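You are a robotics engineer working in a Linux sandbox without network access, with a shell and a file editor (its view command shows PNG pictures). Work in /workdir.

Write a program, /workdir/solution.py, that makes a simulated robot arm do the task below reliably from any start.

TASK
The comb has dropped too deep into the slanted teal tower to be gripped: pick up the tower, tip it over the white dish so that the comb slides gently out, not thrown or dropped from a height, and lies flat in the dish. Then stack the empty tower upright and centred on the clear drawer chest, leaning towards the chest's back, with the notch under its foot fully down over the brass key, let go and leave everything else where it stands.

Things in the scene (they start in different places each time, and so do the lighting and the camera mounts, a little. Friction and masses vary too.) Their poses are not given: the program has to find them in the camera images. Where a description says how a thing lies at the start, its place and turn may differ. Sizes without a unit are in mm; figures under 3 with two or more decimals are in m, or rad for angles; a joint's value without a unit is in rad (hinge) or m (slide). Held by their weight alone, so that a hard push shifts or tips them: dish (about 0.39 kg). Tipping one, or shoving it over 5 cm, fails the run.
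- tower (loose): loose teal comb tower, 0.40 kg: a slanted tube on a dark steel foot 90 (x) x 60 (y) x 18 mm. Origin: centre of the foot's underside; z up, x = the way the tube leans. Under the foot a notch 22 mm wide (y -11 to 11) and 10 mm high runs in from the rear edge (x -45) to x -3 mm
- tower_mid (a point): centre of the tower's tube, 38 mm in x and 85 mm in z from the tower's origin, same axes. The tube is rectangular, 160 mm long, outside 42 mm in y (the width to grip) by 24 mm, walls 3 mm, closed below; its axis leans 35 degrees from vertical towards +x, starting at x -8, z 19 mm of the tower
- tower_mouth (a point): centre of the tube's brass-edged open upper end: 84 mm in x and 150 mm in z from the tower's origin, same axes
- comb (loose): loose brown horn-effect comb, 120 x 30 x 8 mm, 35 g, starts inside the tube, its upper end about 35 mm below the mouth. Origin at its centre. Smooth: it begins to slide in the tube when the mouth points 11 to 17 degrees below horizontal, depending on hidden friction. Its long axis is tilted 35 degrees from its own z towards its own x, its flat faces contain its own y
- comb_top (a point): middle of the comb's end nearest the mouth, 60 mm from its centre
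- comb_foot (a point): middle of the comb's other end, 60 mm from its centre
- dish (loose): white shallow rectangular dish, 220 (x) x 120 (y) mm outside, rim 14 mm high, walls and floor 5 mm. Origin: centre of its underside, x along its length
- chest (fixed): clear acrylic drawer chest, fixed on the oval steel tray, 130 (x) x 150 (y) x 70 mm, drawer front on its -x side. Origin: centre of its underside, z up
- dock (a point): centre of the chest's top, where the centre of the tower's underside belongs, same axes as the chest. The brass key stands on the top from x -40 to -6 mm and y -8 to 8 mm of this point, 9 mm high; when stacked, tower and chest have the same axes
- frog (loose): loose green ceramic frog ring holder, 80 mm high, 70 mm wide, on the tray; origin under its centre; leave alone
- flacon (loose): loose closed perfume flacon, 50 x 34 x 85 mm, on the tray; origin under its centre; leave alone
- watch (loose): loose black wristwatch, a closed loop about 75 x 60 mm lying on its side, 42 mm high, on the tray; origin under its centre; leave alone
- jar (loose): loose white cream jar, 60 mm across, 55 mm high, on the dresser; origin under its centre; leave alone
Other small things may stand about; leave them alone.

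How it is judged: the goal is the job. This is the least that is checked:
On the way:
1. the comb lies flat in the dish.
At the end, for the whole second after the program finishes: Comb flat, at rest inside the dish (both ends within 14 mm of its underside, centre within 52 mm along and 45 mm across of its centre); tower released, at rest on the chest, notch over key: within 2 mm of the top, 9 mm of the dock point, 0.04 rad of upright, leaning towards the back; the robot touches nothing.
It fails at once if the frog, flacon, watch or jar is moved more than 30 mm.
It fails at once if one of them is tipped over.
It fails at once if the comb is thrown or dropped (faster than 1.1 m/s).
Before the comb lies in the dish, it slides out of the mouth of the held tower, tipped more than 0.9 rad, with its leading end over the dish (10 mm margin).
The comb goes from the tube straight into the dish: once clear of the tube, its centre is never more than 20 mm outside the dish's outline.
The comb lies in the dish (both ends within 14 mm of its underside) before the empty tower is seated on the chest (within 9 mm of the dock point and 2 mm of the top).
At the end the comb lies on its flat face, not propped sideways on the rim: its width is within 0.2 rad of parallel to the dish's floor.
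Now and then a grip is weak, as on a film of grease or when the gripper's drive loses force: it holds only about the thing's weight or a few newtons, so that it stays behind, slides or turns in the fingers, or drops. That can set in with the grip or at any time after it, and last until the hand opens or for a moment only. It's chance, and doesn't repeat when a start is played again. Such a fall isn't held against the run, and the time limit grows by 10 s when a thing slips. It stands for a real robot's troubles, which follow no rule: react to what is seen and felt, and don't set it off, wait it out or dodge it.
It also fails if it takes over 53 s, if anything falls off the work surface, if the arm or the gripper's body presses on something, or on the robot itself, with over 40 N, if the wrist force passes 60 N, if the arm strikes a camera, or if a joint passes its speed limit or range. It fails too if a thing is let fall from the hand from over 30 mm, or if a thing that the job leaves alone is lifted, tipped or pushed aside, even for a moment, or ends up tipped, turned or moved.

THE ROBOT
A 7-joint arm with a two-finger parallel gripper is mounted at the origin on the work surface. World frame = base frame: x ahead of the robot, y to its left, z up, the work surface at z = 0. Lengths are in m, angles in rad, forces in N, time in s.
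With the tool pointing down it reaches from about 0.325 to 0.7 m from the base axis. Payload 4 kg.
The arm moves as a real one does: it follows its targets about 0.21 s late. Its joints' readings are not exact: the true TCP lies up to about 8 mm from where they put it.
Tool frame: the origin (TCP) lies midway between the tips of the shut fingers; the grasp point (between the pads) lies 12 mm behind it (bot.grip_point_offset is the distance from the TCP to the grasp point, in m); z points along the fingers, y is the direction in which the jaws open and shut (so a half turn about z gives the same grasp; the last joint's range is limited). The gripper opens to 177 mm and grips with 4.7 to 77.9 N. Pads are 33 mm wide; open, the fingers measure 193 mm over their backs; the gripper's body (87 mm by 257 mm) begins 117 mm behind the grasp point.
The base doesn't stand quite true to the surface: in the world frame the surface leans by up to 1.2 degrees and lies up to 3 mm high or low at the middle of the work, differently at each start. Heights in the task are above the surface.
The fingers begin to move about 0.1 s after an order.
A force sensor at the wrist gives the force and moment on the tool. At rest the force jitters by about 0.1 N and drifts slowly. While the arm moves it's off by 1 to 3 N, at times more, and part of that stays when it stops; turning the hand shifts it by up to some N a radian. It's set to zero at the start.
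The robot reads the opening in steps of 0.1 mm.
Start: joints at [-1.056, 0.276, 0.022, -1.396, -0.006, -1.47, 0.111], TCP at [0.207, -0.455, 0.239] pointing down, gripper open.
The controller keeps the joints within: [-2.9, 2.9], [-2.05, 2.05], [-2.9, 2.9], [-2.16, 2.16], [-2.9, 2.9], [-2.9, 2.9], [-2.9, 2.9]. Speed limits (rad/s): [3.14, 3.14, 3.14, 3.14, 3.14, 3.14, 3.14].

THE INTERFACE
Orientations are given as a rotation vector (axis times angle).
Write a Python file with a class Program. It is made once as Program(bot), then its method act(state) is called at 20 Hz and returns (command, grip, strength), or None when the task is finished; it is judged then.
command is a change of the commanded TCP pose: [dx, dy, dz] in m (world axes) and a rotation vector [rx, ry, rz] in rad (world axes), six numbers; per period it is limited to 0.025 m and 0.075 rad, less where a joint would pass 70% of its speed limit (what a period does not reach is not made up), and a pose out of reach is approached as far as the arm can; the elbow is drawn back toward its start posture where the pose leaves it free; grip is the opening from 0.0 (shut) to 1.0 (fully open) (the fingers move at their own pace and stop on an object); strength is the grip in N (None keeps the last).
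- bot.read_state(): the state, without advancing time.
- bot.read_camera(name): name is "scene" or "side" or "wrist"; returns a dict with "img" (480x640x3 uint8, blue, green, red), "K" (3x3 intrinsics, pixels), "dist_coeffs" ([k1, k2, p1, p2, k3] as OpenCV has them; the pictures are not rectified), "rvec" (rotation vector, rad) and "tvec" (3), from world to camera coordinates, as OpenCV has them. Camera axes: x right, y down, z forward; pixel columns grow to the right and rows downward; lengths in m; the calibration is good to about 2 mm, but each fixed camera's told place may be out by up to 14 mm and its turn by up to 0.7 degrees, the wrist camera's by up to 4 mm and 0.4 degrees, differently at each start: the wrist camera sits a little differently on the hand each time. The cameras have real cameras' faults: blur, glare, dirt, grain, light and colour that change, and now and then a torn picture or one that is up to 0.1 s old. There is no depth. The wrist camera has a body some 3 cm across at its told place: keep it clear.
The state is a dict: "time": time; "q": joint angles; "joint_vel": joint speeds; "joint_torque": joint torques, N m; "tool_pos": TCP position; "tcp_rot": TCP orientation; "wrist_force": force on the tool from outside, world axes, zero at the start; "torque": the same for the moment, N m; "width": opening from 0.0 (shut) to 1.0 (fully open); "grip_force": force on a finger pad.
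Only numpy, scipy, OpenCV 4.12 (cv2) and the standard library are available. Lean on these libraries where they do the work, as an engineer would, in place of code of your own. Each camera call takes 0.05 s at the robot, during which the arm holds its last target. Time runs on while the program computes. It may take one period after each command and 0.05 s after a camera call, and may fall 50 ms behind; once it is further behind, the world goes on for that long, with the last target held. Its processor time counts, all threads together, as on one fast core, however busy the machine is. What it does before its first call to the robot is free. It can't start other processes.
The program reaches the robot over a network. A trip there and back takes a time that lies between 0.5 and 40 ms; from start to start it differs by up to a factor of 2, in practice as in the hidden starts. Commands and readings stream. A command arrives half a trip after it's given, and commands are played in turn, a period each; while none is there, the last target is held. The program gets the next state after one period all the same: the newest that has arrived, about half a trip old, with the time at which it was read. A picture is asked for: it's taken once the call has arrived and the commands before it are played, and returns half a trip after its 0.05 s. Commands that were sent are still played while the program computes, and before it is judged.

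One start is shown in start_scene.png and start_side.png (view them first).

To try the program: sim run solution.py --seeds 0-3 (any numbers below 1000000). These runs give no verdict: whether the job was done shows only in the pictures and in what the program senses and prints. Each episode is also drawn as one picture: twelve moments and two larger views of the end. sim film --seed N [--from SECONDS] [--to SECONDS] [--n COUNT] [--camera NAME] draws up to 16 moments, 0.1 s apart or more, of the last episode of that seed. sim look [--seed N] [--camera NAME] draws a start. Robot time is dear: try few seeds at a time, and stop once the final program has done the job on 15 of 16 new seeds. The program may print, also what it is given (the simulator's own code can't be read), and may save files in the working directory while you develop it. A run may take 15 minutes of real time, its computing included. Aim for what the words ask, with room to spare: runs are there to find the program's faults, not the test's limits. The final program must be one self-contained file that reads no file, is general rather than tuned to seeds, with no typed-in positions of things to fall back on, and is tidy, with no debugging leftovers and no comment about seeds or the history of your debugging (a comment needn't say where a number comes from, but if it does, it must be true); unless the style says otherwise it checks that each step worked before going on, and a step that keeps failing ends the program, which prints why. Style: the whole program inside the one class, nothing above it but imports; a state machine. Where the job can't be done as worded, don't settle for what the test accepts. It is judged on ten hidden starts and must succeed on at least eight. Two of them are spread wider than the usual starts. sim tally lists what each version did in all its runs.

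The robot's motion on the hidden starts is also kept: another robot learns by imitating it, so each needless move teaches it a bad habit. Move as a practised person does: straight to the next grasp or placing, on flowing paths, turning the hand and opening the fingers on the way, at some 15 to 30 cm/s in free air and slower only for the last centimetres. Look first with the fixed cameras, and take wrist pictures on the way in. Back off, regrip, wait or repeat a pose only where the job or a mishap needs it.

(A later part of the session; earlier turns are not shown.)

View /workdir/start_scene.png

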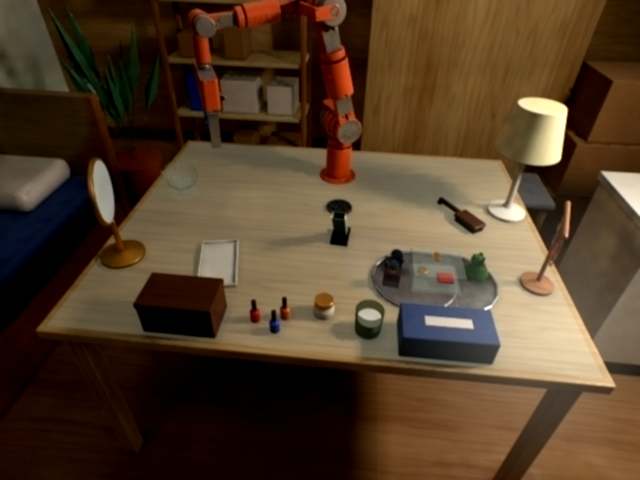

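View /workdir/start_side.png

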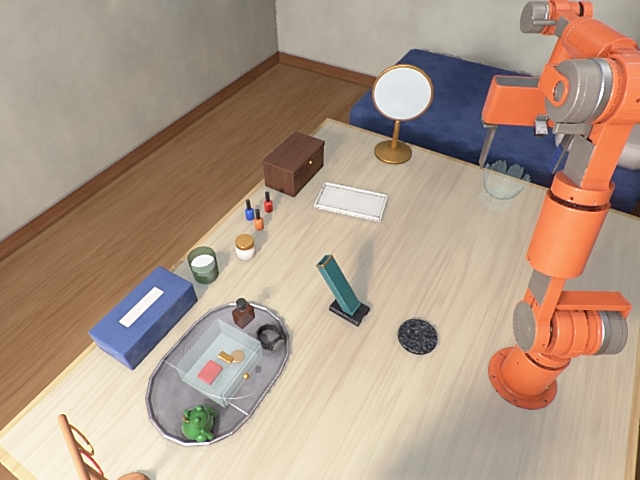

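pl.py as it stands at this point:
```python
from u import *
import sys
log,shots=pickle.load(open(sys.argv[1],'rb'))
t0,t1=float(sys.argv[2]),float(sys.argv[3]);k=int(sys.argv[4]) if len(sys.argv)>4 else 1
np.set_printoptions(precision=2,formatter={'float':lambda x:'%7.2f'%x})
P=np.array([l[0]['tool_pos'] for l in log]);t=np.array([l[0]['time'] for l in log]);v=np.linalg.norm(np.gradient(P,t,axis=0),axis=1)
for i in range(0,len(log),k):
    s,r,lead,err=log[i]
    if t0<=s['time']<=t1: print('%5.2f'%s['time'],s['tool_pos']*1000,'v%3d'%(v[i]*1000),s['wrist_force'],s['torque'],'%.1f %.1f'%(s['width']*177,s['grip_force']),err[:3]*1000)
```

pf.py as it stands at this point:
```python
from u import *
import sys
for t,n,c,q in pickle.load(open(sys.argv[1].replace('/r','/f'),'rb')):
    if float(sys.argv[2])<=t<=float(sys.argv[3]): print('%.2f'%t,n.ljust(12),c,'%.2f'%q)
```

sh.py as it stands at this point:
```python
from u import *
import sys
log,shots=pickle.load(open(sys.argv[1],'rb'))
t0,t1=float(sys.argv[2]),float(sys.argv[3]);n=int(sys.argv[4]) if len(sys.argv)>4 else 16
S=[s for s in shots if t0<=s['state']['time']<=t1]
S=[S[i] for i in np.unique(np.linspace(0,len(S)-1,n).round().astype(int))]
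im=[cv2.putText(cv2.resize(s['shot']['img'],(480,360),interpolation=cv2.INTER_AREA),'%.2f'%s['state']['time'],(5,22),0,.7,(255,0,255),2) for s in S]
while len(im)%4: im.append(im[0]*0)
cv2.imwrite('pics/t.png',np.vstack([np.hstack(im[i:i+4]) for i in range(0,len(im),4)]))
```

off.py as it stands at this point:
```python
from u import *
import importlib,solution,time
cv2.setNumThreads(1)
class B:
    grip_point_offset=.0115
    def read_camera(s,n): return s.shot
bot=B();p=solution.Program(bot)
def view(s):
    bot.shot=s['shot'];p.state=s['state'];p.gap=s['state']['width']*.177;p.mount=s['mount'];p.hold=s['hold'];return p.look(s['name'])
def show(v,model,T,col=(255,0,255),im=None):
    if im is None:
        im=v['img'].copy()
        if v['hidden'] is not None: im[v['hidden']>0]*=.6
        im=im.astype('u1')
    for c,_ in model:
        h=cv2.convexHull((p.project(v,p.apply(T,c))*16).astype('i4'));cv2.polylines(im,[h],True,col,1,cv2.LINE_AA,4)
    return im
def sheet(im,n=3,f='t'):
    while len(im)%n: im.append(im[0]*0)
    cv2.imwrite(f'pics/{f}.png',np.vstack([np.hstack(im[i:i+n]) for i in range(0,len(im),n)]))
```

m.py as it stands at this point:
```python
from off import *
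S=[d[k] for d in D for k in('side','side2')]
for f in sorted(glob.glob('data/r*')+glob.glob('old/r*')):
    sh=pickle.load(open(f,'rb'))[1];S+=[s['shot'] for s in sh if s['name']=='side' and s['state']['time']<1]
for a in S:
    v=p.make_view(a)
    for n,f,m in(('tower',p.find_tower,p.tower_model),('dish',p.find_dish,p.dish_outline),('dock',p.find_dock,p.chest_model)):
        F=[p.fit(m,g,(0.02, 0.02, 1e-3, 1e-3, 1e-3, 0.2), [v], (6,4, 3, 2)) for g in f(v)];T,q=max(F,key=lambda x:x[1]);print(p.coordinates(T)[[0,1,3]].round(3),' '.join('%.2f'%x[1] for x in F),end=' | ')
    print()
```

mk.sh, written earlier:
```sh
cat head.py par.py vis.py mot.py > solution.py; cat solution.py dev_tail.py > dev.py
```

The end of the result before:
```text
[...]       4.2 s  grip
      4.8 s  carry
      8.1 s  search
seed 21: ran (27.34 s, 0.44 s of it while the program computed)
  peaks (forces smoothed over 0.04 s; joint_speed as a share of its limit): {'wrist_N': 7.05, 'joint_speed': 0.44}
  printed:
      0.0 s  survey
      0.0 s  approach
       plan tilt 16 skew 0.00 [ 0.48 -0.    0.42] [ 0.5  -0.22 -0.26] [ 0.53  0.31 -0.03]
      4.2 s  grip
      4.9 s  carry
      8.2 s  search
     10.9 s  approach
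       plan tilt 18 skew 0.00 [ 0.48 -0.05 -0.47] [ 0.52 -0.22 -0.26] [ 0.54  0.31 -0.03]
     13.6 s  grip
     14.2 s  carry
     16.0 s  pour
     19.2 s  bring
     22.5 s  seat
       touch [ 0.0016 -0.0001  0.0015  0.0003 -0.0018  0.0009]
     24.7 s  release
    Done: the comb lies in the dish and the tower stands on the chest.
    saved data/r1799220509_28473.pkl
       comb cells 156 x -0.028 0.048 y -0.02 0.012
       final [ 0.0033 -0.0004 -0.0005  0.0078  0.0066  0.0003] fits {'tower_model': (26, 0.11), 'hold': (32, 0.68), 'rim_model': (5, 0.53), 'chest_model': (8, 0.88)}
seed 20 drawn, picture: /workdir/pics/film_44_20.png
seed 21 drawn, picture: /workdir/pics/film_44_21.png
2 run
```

```bash
cd /workdir; python3 -m py_compile solution.py && wc -l solution.py; cat > i2.py <<'E'

def _grip(s):
    if getattr(s,'did',0): return (yield from _P.grip(s))
    s.did=1;s.guarding=False
    T0=s.tower;sg=np.sign(s.dish[1,3])
    up=s.pose((0,0,.14))@s.hand;yield from s.move(lambda:up)
    L=s.pose((.39,-.02*sg,0),-.35*sg)@s.resting(s.table,roll=-sg*1.62)
    s.tower=L;s.plan_side_grasp();g=T0@s.grasp;print('   lay',s.coordinates(g),s.reach_margin(s.wrist_of(g)))
    yield from s.move(lambda:s.pose((0,0,.04))@g@s.pose((0,0,.09)));yield from s.move(lambda:g@s.pose((0,0,.06)),.15);yield from s.move(lambda:g,.1);yield from s.arrive(lambda:g,.003)
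    print('   closed',(yield from s.close_on(.024)));s.hold=np.linalg.inv(s.hand)@T0
    up=s.pose((0,0,.05))@s.hand;yield from s.move(lambda:up)
    yield from s.move(lambda:s.holding(s.pose((0,0,.12))@L));yield from s.move(lambda:s.holding(s.pose((0,0,.02))@L),.15);yield from s.pause(.5)
    yield from s.lower(lambda:s.holding(s.pose((0,0,-.01))@L),.02)
    s.tower=L
    return s.search
_grip.__name__='grip';Program.grip=_grip
E
rm -f data/r* data/f*; sh mk.sh i2.py; sim run dev.py --seeds 21,25 | tee o.txt
```

```text
1003 solution.py
seed 21: ran (54.43 s, 1.27 s of it while the program computed)
  peaks (forces smoothed over 0.04 s; joint_speed as a share of its limit): {'wrist_N': 7.36, 'joint_speed': 0.67}
  printed:
      0.0 s  survey
      0.0 s  approach
       plan tilt 16 skew 0.00 [ 0.48 -0.    0.42] [ 0.5  -0.22 -0.26] [ 0.53  0.31 -0.03]
      4.3 s  grip
       lay [ 0.5454  0.0278  0.1094 -0.7177 -0.5418 -0.7714] 0.1092435830328723
       closed True
       touch [-0.144  -0.2932 -0.0403  0.376   0.0014  1.622 ]
     13.4 s  search
     16.3 s  approach
     20.6 s  stand_up
       touch [-0.1459 -0.2946 -0.0746  0.3726  0.0079  0.0008]
     26.7 s  search
     29.0 s  approach
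       plan tilt 4 skew 0.00 [0.39 0.02 0.37] [ 0.52 -0.22 -0.26] [ 0.54  0.31 -0.03]
     31.6 s  grip
    Mishap: the grip gave way
     32.2 s  set_down
     32.5 s  regrip
     32.8 s  approach
       plan tilt 2 skew 0.16 [0.39 0.02 0.37] [ 0.52 -0.22 -0.26] [ 0.54  0.31 -0.03]
     33.3 s  grip
     33.9 s  carry
     36.1 s  pour
    Mishap: the tower slipped in the fingers
     37.7 s  set_down
       touch [-0.2119 -0.5032 -0.0585 -0.1029 -0.0023  0.    ]
     41.1 s  regrip
     41.5 s  search
     43.2 s  approach
       plan tilt 2 skew 0.16 [ 0.33 -0.19 -0.13] [ 0.52 -0.22 -0.28] [ 0.54  0.31 -0.03]
     45.7 s  grip
     46.3 s  bring
     49.7 s  seat
    saved data/r1799221033_32239.pkl
       comb cells 139 x -0.02 0.048 y -0.004 0.024
       final [-0.0144 -0.0209  0.042   0.0009 -0.0002  0.0001] fits {'tower_model': (44, 0.18), 'hold': (70, 0.06), 'rim_model': (5, 0.6), 'chest_model': (8, 0.91)}
       touch [ 0.001  -0.0002 -0.0012 -0.0009 -0.0007  0.0002]
     51.7 s  release
    Done: the comb lies in the dish and the tower stands on the chest.
    saved data/r1799221050_32239.pkl
       comb cells 139 x -0.02 0.048 y -0.004 0.024
       final [ 0.0008 -0.0006 -0.0005 -0.0014  0.0026 -0.0019] fits {'tower_model': (46, 0.18), 'hold': (71, 0.06), 'rim_model': (5, 0.6), 'chest_model': (8, 0.91)}
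seed 25: ran (45.45 s, 0.93 s of it while the program computed)
  peaks (forces smoothed over 0.04 s; joint_speed as a share of its limit): {'wrist_N': 11.23, 'joint_speed': 0.65}
  printed:
      0.0 s  survey
      0.0 s  approach
       plan tilt 20 skew 0.00 [0.52 0.04 0.33] [ 0.54 -0.19  0.19] [ 0.5   0.32 -0.11]
      4.4 s  grip
       lay [ 0.567   0.0722  0.1051 -0.7817 -0.5359 -0.7613] 0.058699994213092466
       closed True
       touch [-0.0734 -0.3128 -0.0342  0.4629  0.0013  1.6219]
     12.8 s  search
     15.8 s  approach
     19.8 s  stand_up
       touch [-0.0754 -0.3143 -0.0748  0.4485  0.0074  0.0006]
     26.0 s  search
     28.3 s  approach
       plan tilt 2 skew 0.00 [0.39 0.02 0.36] [ 0.54 -0.19  0.19] [ 0.5   0.32 -0.11]
     30.9 s  grip
     31.6 s  carry
     33.6 s  pour
     36.9 s  bring
     40.3 s  seat
       touch [ 0.0009 -0.0001 -0.0037 -0.0005 -0.0005  0.0001]
     42.6 s  release
    Done: the comb lies in the dish and the tower stands on the chest.
    saved data/r1799221007_32241.pkl
       comb cells 215 x -0.052 0.048 y -0.016 0.016
       final [ 0.0011  0.0003 -0.0035  0.0009  0.004  -0.0049] fits {'tower_model': (31, 0.15), 'hold': (32, 0.46), 'rim_model': (4, 0.75), 'chest_model': (8, 0.93)}
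seed 21 drawn, picture: /workdir/pics/film_46_21.png
seed 25 drawn, picture: /workdir/pics/film_46_25.png
2 run
```

```bash
cd /workdir; f=data/r1799221050_32239.pkl; python3 pl.py $f 31.9 32.6; python3 pl.py $f 36.9 38.4 2; python3 pf.py $f 36 42 | grep -v "hold.* 0\.[0-2].$"; python3 sh.py $f 36.5 44 12
```

View /workdir/pics/t.png

```text
31.92 [ 407.62   32.46   51.37] v  4 [  -0.64    0.34    0.34] [   0.02   -0.02    0.00] 44.6 0.0 [  -0.78   -1.14    4.24]
31.97 [ 407.63   32.85   51.31] v  5 [  -1.11    0.88    1.42] [   0.30    0.11    0.02] 41.6 65.0 [  -0.78   -1.14    4.24]
32.08 [ 407.64   32.87   51.30] v  0 [  -1.41    0.37    3.67] [   0.15    0.18    0.01] 41.6 65.0 [  -0.78   -1.14    4.24]
32.12 [ 407.66   32.89   51.27] v  0 [  -1.05    0.61    3.54] [   0.18    0.16    0.01] 41.7 42.2 [  -0.78   -1.14    4.24]
32.17 [ 407.67   32.90   51.24] v  0 [  -1.04    0.38    2.70] [   0.17    0.07   -0.02] 41.7 29.2 [  -0.78   -1.14    4.24]
32.23 [ 407.68   32.92   51.24] v  0 [  -0.71    0.33    2.37] [   0.18    0.04   -0.02] 41.7 28.0 [  -0.78   -1.14    4.24]
32.27 [ 407.69   32.94   51.25] v  2 [  -0.31    0.23    1.97] [   0.18   -0.02   -0.01] 41.9 27.8 [  -0.78   -1.14    4.22]
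32.33 [ 407.51   32.95   51.41] v 14 [  -0.13    0.80   -3.00] [   0.14   -0.12   -0.01] 41.7 27.8 [  -0.78   -1.14    4.18]
32.38 [ 406.44   32.59   51.97] v 28 [   0.13    1.22   -2.63] [   0.10   -0.10   -0.01] 41.9 27.8 [  -0.80   -1.14    4.06]
32.42 [ 405.06   32.17   52.55] v 21 [  -0.36    0.39   -2.54] [   0.06    0.03   -0.02] 41.9 27.8 [  -0.96   -1.14    3.74]
32.48 [ 404.74   32.06   53.18] v 13 [  -0.74    0.83   -2.70] [   0.12    0.04   -0.03] 41.7 27.8 [  -1.13   -1.14    3.46]
32.58 [ 405.30   32.18   54.63] v 16 [  -0.68    0.39   -3.05] [   0.13    0.12    0.01] 41.7 27.8 [  -1.23   -1.14    3.35]
37.02 [ 362.37 -194.09   65.18] v  3 [  -1.28    0.72   -3.77] [  -0.26   -2.48    0.08] 41.6 65.0 [  -1.14   -1.18    3.41]
37.12 [ 362.63 -193.91   65.62] v  9 [  -1.51    0.79   -3.08] [  -0.26   -2.46    0.08] 41.6 65.0 [  -1.14   -1.18    3.41]
37.22 [ 363.02 -193.88   66.54] v 11 [  -2.02    0.49   -3.32] [  -0.26   -2.50    0.08] 41.6 65.0 [  -1.14   -1.18    3.41]
37.37 [ 363.66 -193.89   68.52] v 13 [  -1.73    0.72   -3.85] [  -0.27   -2.50    0.09] 41.6 65.0 [  -1.14   -1.18    3.41]
37.47 [ 364.12 -193.94   69.93] v 17 [  -1.72    0.62   -3.25] [  -0.25   -2.52    0.08] 41.6 65.0 [  -1.14   -1.18    3.41]
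37.57 [ 364.64 -194.03   71.58] v 17 [  -1.54    0.58   -3.46] [  -0.26   -2.52    0.08] 41.6 65.0 [  -1.14   -1.18    3.41]
37.72 [ 365.38 -194.12   74.00] v 15 [  -1.53    0.89   -3.37] [  -0.27   -2.51    0.08] 41.6 65.0 [  -1.14   -1.18    3.41]
37.88 [ 365.95 -194.19   75.80] v  7 [  -1.60    0.37   -2.81] [  -0.25   -2.51    0.08] 41.6 65.0 [  -1.14   -1.18    3.41]
37.98 [ 366.16 -194.21   76.42] v  4 [  -1.65    0.72   -2.76] [  -0.26   -2.49    0.08] 41.6 65.0 [  -1.14   -1.18    3.41]
38.23 [ 366.31 -194.25   76.85] v  0 [  -1.34    0.84   -2.90] [  -0.26   -2.48    0.07] 41.6 65.0 [  -1.14   -1.18    3.41]
38.33 [ 366.33 -194.23   76.82] v  1 [  -1.10    0.74   -2.93] [  -0.26   -2.47    0.08] 41.6 65.0 [  -1.14   -1.18    3.41]
36.20 hold         [0.0205 0.0008 0.0654 0.0004 0.0429 0.0027] 0.61
36.56 hold         [0.0206 0.0008 0.0651 0.0009 0.0411 0.0032] 0.58
36.91 hold         [0.0205 0.0008 0.0651 0.0009 0.0415 0.0032] 0.57
37.27 hold         [0.0205 0.0008 0.065  0.0012 0.0415 0.0031] 0.58
37.62 hold         [0.0202 0.0009 0.0656 0.0001 0.0438 0.0031] 0.31
37.62 hold         [0.02   0.0009 0.0655 0.0011 0.0468 0.0036] 0.42
37.72 hold         [0.0201 0.0009 0.0657 0.0009 0.0453 0.0036] 0.40
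37.72 hold         [0.0223 0.0006 0.0638 0.0045 0.0195 0.0028] 0.58
38.02 hold         [ 0.026   0.0001  0.0588  0.0015 -0.0235  0.0018] 0.74
38.02 hold         [ 0.0261  0.0002  0.0589  0.0013 -0.0236  0.0017] 0.74
38.02 hold         [ 0.038  -0.0027  0.0523  0.0003  0.0945  0.0034] 0.48
38.02 hold         [-0.0076 -0.0049  0.0466  0.0002  0.4103  0.0039] 0.48
38.02 hold         [-0.0077  0.005   0.0465  0.0016  0.4098  0.0021] 0.55
38.02 hold         [0.0057 0.0037 0.0674 0.0012 0.4854 0.0063] 0.46
38.02 hold         [ 0.0177  0.0013  0.0368 -0.0006 -0.1601  0.0037] 0.34
38.02 hold         [ 0.0293  0.0005  0.0551 -0.0031 -0.0598  0.0024] 0.71
38.02 hold         [ 0.029   0.0004  0.055  -0.003  -0.0579  0.0026] 0.77
38.02 hold         [-0.0076  0.0051  0.0467  0.0017  0.4104  0.002 ] 0.49
38.02 hold         [0.0432 0.0022 0.1037 0.0026 0.6634 0.0032] 0.49
38.02 hold         [-0.0046  0.0044  0.0603  0.006   0.6669  0.003 ] 0.34
38.02 hold         [0.0464 0.0018 0.1038 0.008  0.86   0.0071] 0.37
38.02 hold         [0.0514 0.0017 0.1128 0.0059 0.8197 0.0041] 0.36
38.02 hold         [-0.0235  0.0022  0.0529  0.0132  1.1707  0.011 ] 0.30
38.02 hold         [ 0.052  -0.0032  0.0769  3.1014  1.488   3.1008] 0.48
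40.27 hold         [ 0.0203  0.0009  0.0643 -0.0053  0.0464  0.0028] 0.70
40.27 hold         [ 0.0203  0.0009  0.0643 -0.0052  0.0464  0.0029] 0.70
40.27 hold         [ 0.0269  0.0019  0.0319 -0.0026  0.1286  0.0025] 0.50
40.27 hold         [ 0.0479 -0.0003  0.0734 -0.0013  0.2142  0.0029] 0.44
40.27 hold         [ 0.06   -0.0011  0.0913 -0.0022  0.2554  0.0027] 0.50
40.27 hold         [ 0.0271  0.0004  0.0584  0.0003 -0.0321  0.0029] 0.76
40.27 hold         [-0.008   0.0015  0.0568  0.0021  0.2537  0.005 ] 0.46
40.27 hold         [ 0.0093  0.0031  0.0687 -0.0031  0.4117  0.0021] 0.47
40.27 hold         [ 0.0277  0.0024  0.0927 -0.0005  0.6123  0.0027] 0.49
40.27 hold         [-0.0126  0.0045  0.0393  0.0005  0.4103  0.0028] 0.47
40.27 hold         [0.0287 0.0027 0.0852 0.001  0.705  0.0036] 0.37
40.27 hold         [0.0253 0.0021 0.0963 0.0009 0.554  0.0034] 0.45
40.27 hold         [0.0226 0.0036 0.071  0.0034 0.8538 0.0042] 0.47
40.27 hold         [0.0253 0.0035 0.0748 0.0025 0.8162 0.0038] 0.49
40.27 hold         [0.0629 0.0025 0.0899 0.0037 1.0225 0.005 ] 0.35
41.45 tower_model  [ 0.3131 -0.1872 -0.0216 -0.1263 -0.0066 -0.0041] 0.36
41.45 tower_model  [ 0.3235 -0.1898  0.0014 -0.128  -0.0749 -0.0088] 0.33
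```

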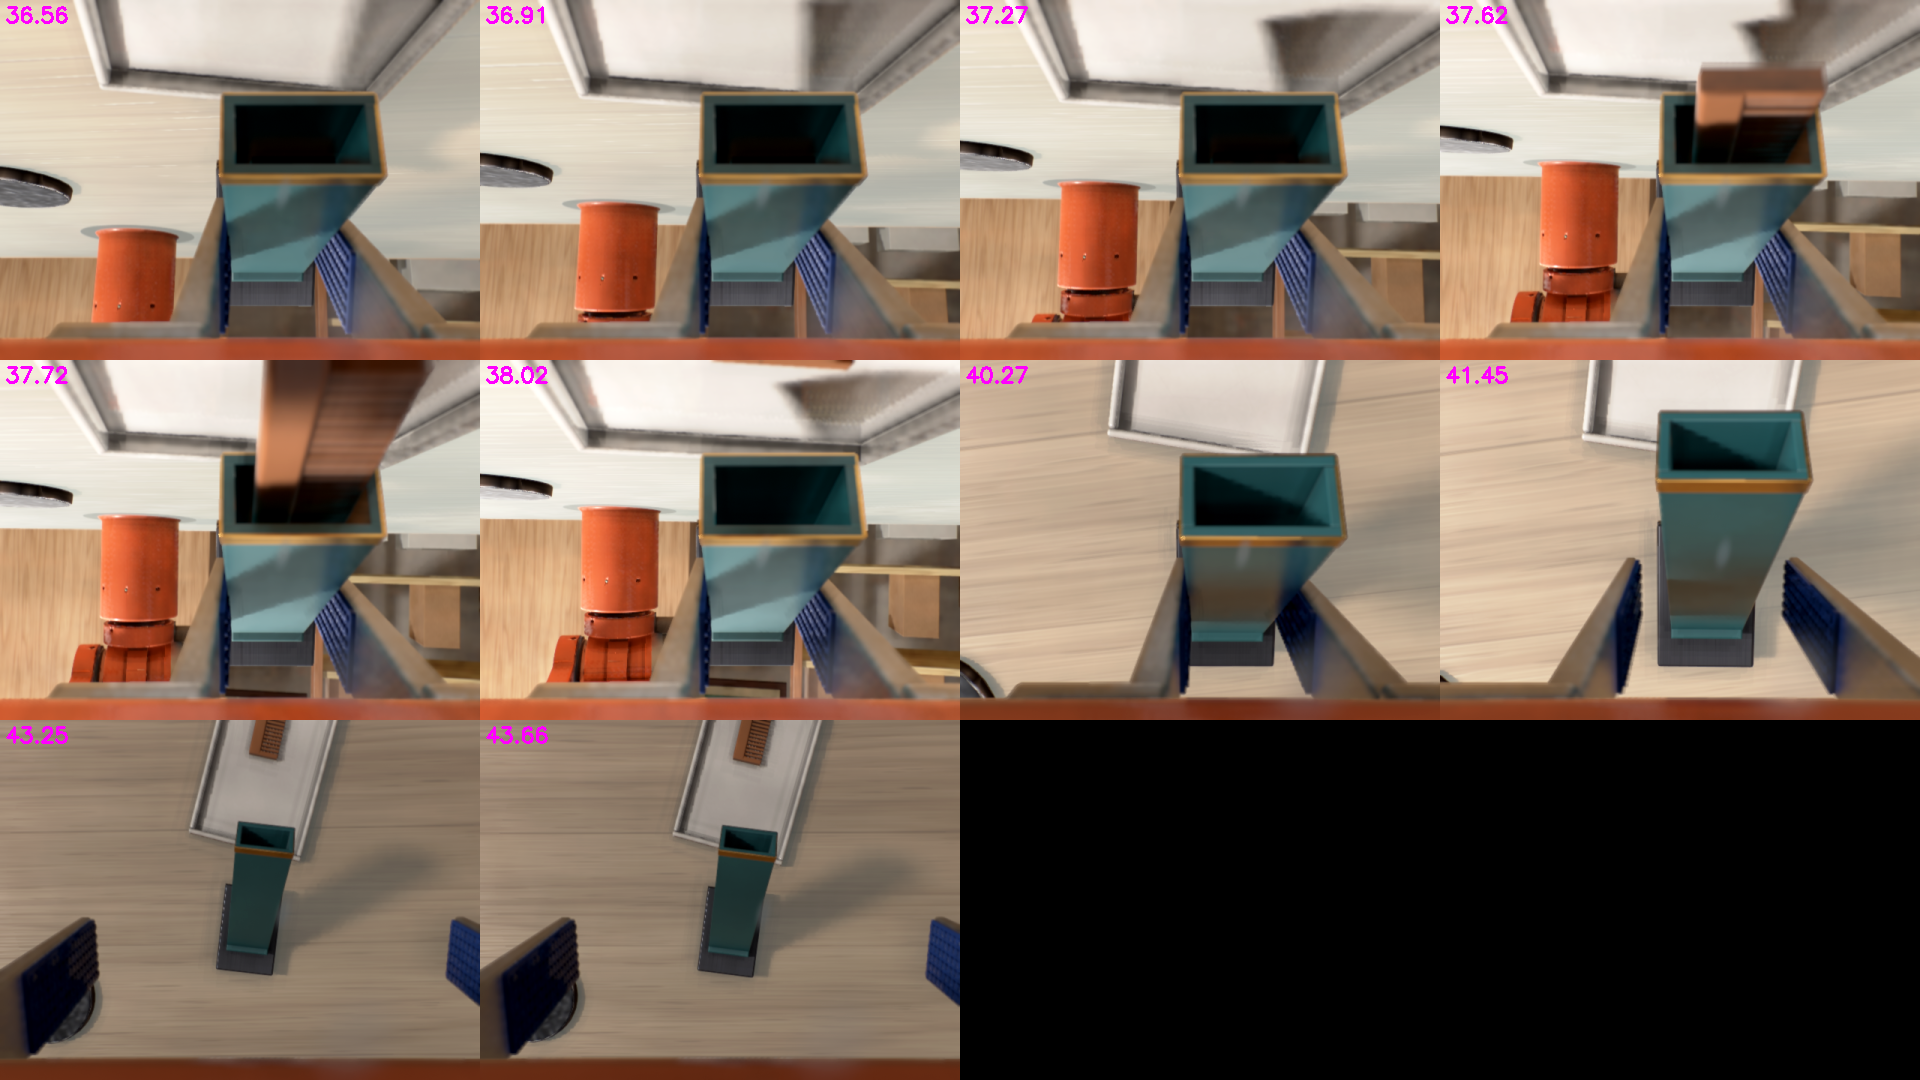

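```bash
cd /workdir; f=data/r1799221050_32239.pkl; python3 pf.py $f 30 34.5 | grep -v rim; cat > m.py <<'E'
from off import *
log,shots=pickle.load(open('data/r1799221050_32239.pkl','rb'));ims=[]
for s,_,lead,err in log:
    if 32.6<s['time']<34.1: h=p.from_vectors(s['tool_pos'],s['tcp_rot'])@p.tool_to_hand;print('%.2f'%s['time'],p.coordinates(h),lead[4].round(3),s['width']*177,s['wrist_force'].round(1))
for s in shots:
    if 32.7<s['state']['time']<34.4 and s['name']=='wrist' or abs(s['state']['time']-41.45)<.02:
        v=view(s);T=s['tower'] if s['hold'] is None else v['hand']@s['hold']
        F,q=p.fit_tower(v,T,p.STRAY_SPREAD,(40,20,8,4,3));print(s['state']['time'],p.coordinates(T),p.coordinates(F),q);ims.append(show(v,p.tower_model,F))
sheet(ims)
E
python3 m.py
```

View /workdir/pics/t.png

```text
30.26 tower_model  [ 0.3855  0.0238  0.0024  0.3679  0.0295 -0.0057] 0.91
30.61 tower_model  [ 0.3861  0.0242  0.0033  0.3675  0.0279 -0.0047] 0.94
30.97 tower_model  [ 0.3862  0.0243  0.0036  0.3672  0.0279 -0.0046] 0.93
31.97 hold         [ 0.0204  0.0009  0.0592 -0.0014 -0.0673  0.0013] 0.87
32.48 hold         [ 0.0195  0.0007  0.0607 -0.001  -0.06    0.0027] 0.91
32.83 tower_model  [ 0.3856  0.0233  0.0044  0.3664  0.0225 -0.0063] 0.85
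32.83 tower_model  [ 0.3855  0.0232  0.0042  0.365   0.0241 -0.0071] 0.75
33.62 hold         [ 0.0213  0.0006  0.0611  0.0066 -0.0388  0.0005] 0.85
33.98 hold         [ 0.0213  0.0007  0.0611  0.0043 -0.0385  0.0003] 0.90
34.33 hold         [ 0.0214  0.0007  0.0613  0.0054 -0.0388  0.0006] 0.89
32.62 [ 0.4054  0.0321  0.0668  0.367  -0.0405 -0.0034] -0.044 41.743664036076666 [-0.6  0.5 -3. ]
32.67 [ 0.4065  0.0321  0.0677  0.3677 -0.0429 -0.0044] -0.044 46.06589627959414 [-0.1  0.7  0.8]
32.73 [ 0.4072  0.0322  0.0684  0.3679 -0.0447 -0.0048] -0.044 54.14164599774521 [-0.4  0.4  0.3]
32.77 [ 0.4074  0.0322  0.0687  0.3679 -0.0454 -0.0049] -0.044 63.46856820744081 [-0.3  0.3  0.4]
32.83 [ 0.4074  0.0322  0.0689  0.368  -0.0455 -0.0048] -0.028 71.31683201803833 [-0.5  0.4  0.2]
32.92 [ 0.4075  0.0323  0.0691  0.368  -0.0457 -0.0046] -0.012 75.41157835400226 [-0.5  0.4  0.2]
32.98 [ 0.4075  0.0323  0.0691  0.368  -0.0457 -0.0046] -0.012 75.75280721533258 [-0.4  0.5  0.3]
33.02 [ 0.4075  0.0323  0.0692  0.3682 -0.0455 -0.0046] -0.012 75.98029312288612 [-0.4  0.6  0.2]
33.08 [ 0.4076  0.0323  0.0693  0.3685 -0.0452 -0.0048] -0.012 75.98029312288612 [-0.5  0.3 -0. ]
33.12 [ 0.4077  0.0323  0.0696  0.369  -0.0448 -0.0049] -0.012 75.98029312288612 [-0.6  0.4 -0.1]
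33.17 [ 0.4079  0.0323  0.0697  0.3689 -0.0435 -0.0052] -0.012 75.98029312288612 [-0.4  0.3  0.2]
33.23 [ 0.4078  0.0322  0.0692  0.3687 -0.0403 -0.0053] -0.012 75.98029312288612 [-0.5  0.5 -0.1]
33.27 [ 0.4076  0.032   0.0685  0.3685 -0.036  -0.0055] -0.012 75.98029312288612 [-0.2  1.  -0.3]
33.33 [ 0.4074  0.0319  0.0676  0.3683 -0.0313 -0.0058] -0.012 75.98029312288612 [-0.7  0.6 -0.2]
33.38 [ 0.4072  0.0317  0.0668  0.3683 -0.0268 -0.006 ] -0.012 75.98029312288612 [-0.1  1.  -0.2]
33.42 [ 0.407   0.0316  0.066   0.3682 -0.0229 -0.0062] -0.012 71.65806087936866 [-0.6  0.5 -0.2]
33.48 [ 0.4069  0.0315  0.0655  0.3681 -0.0198 -0.0063] -0.012 63.69605411499437 [-0.7  0.6  0. ]
33.52 [ 0.4068  0.0314  0.0651  0.368  -0.0177 -0.0064] -0.012 54.36913190529876 [-0.6  0.5  0.4]
33.58 [ 0.4067  0.0313  0.0648  0.368  -0.0162 -0.0065] -0.012 44.587237880496055 [-0.3  0.5  0.3]
33.62 [ 0.4069  0.0314  0.0647  0.3785 -0.0156 -0.0069] -0.015 41.629921082299894 [-0.3  1.1  1.3]
33.73 [ 0.4068  0.0314  0.0647  0.3744 -0.0146 -0.0067] -0.018 41.629921082299894 [-1.1  0.5  3. ]
33.78 [ 0.4068  0.0314  0.0647  0.3729 -0.0144 -0.0066] -0.021 41.629921082299894 [-1.4  0.4  3.1]
33.83 [ 0.4068  0.0314  0.0647  0.3717 -0.0142 -0.0066] -0.024 41.629921082299894 [-1.1  0.6  2.2]
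33.88 [ 0.4068  0.0314  0.0647  0.3706 -0.014  -0.0066] -0.027 41.629921082299894 [-0.8  0.5  0.3]
33.93 [ 0.4068  0.0314  0.0648  0.3698 -0.0137 -0.0066] 0.002 41.629921082299894 [-0.7  0.7 -2.2]
33.98 [ 0.4066  0.0313  0.0651  0.3696 -0.0129 -0.0067] 0.03 41.629921082299894 [-0.1  0.8 -6.2]
34.08 [ 0.4041  0.0306  0.0699  0.3696 -0.0075 -0.0056] 0.059 41.629921082299894 [-1.8  0.4 -4.6]
32.825 [ 0.3853  0.0236  0.0044  0.3655  0.0225 -0.0053] [ 0.3855  0.0232  0.0042  0.365   0.0241 -0.0071] 0.7483660130718954
33.625 [ 0.3856  0.0233  0.0044  0.3664  0.0225 -0.0063] [ 0.386   0.0221  0.0041  0.3749  0.0236 -0.0059] 0.9066666666666666
33.9833 [ 0.3855  0.0222  0.0046  0.3627  0.0259 -0.0074] [ 0.3856  0.0221  0.0046  0.3676  0.0257 -0.0056] 0.8938053097345132
34.3333 [ 0.3835  0.0142  0.0288  0.3502  0.0375 -0.0055] [ 0.3835  0.0142  0.0286  0.3512  0.0376 -0.0051] 0.8938053097345132
41.45 [ 0.3161 -0.1884  0.0185 -0.129  -0.0023  0.    ] [ 0.3235 -0.1898  0.0014 -0.128  -0.0749 -0.0088] 0.33217993079584773
```

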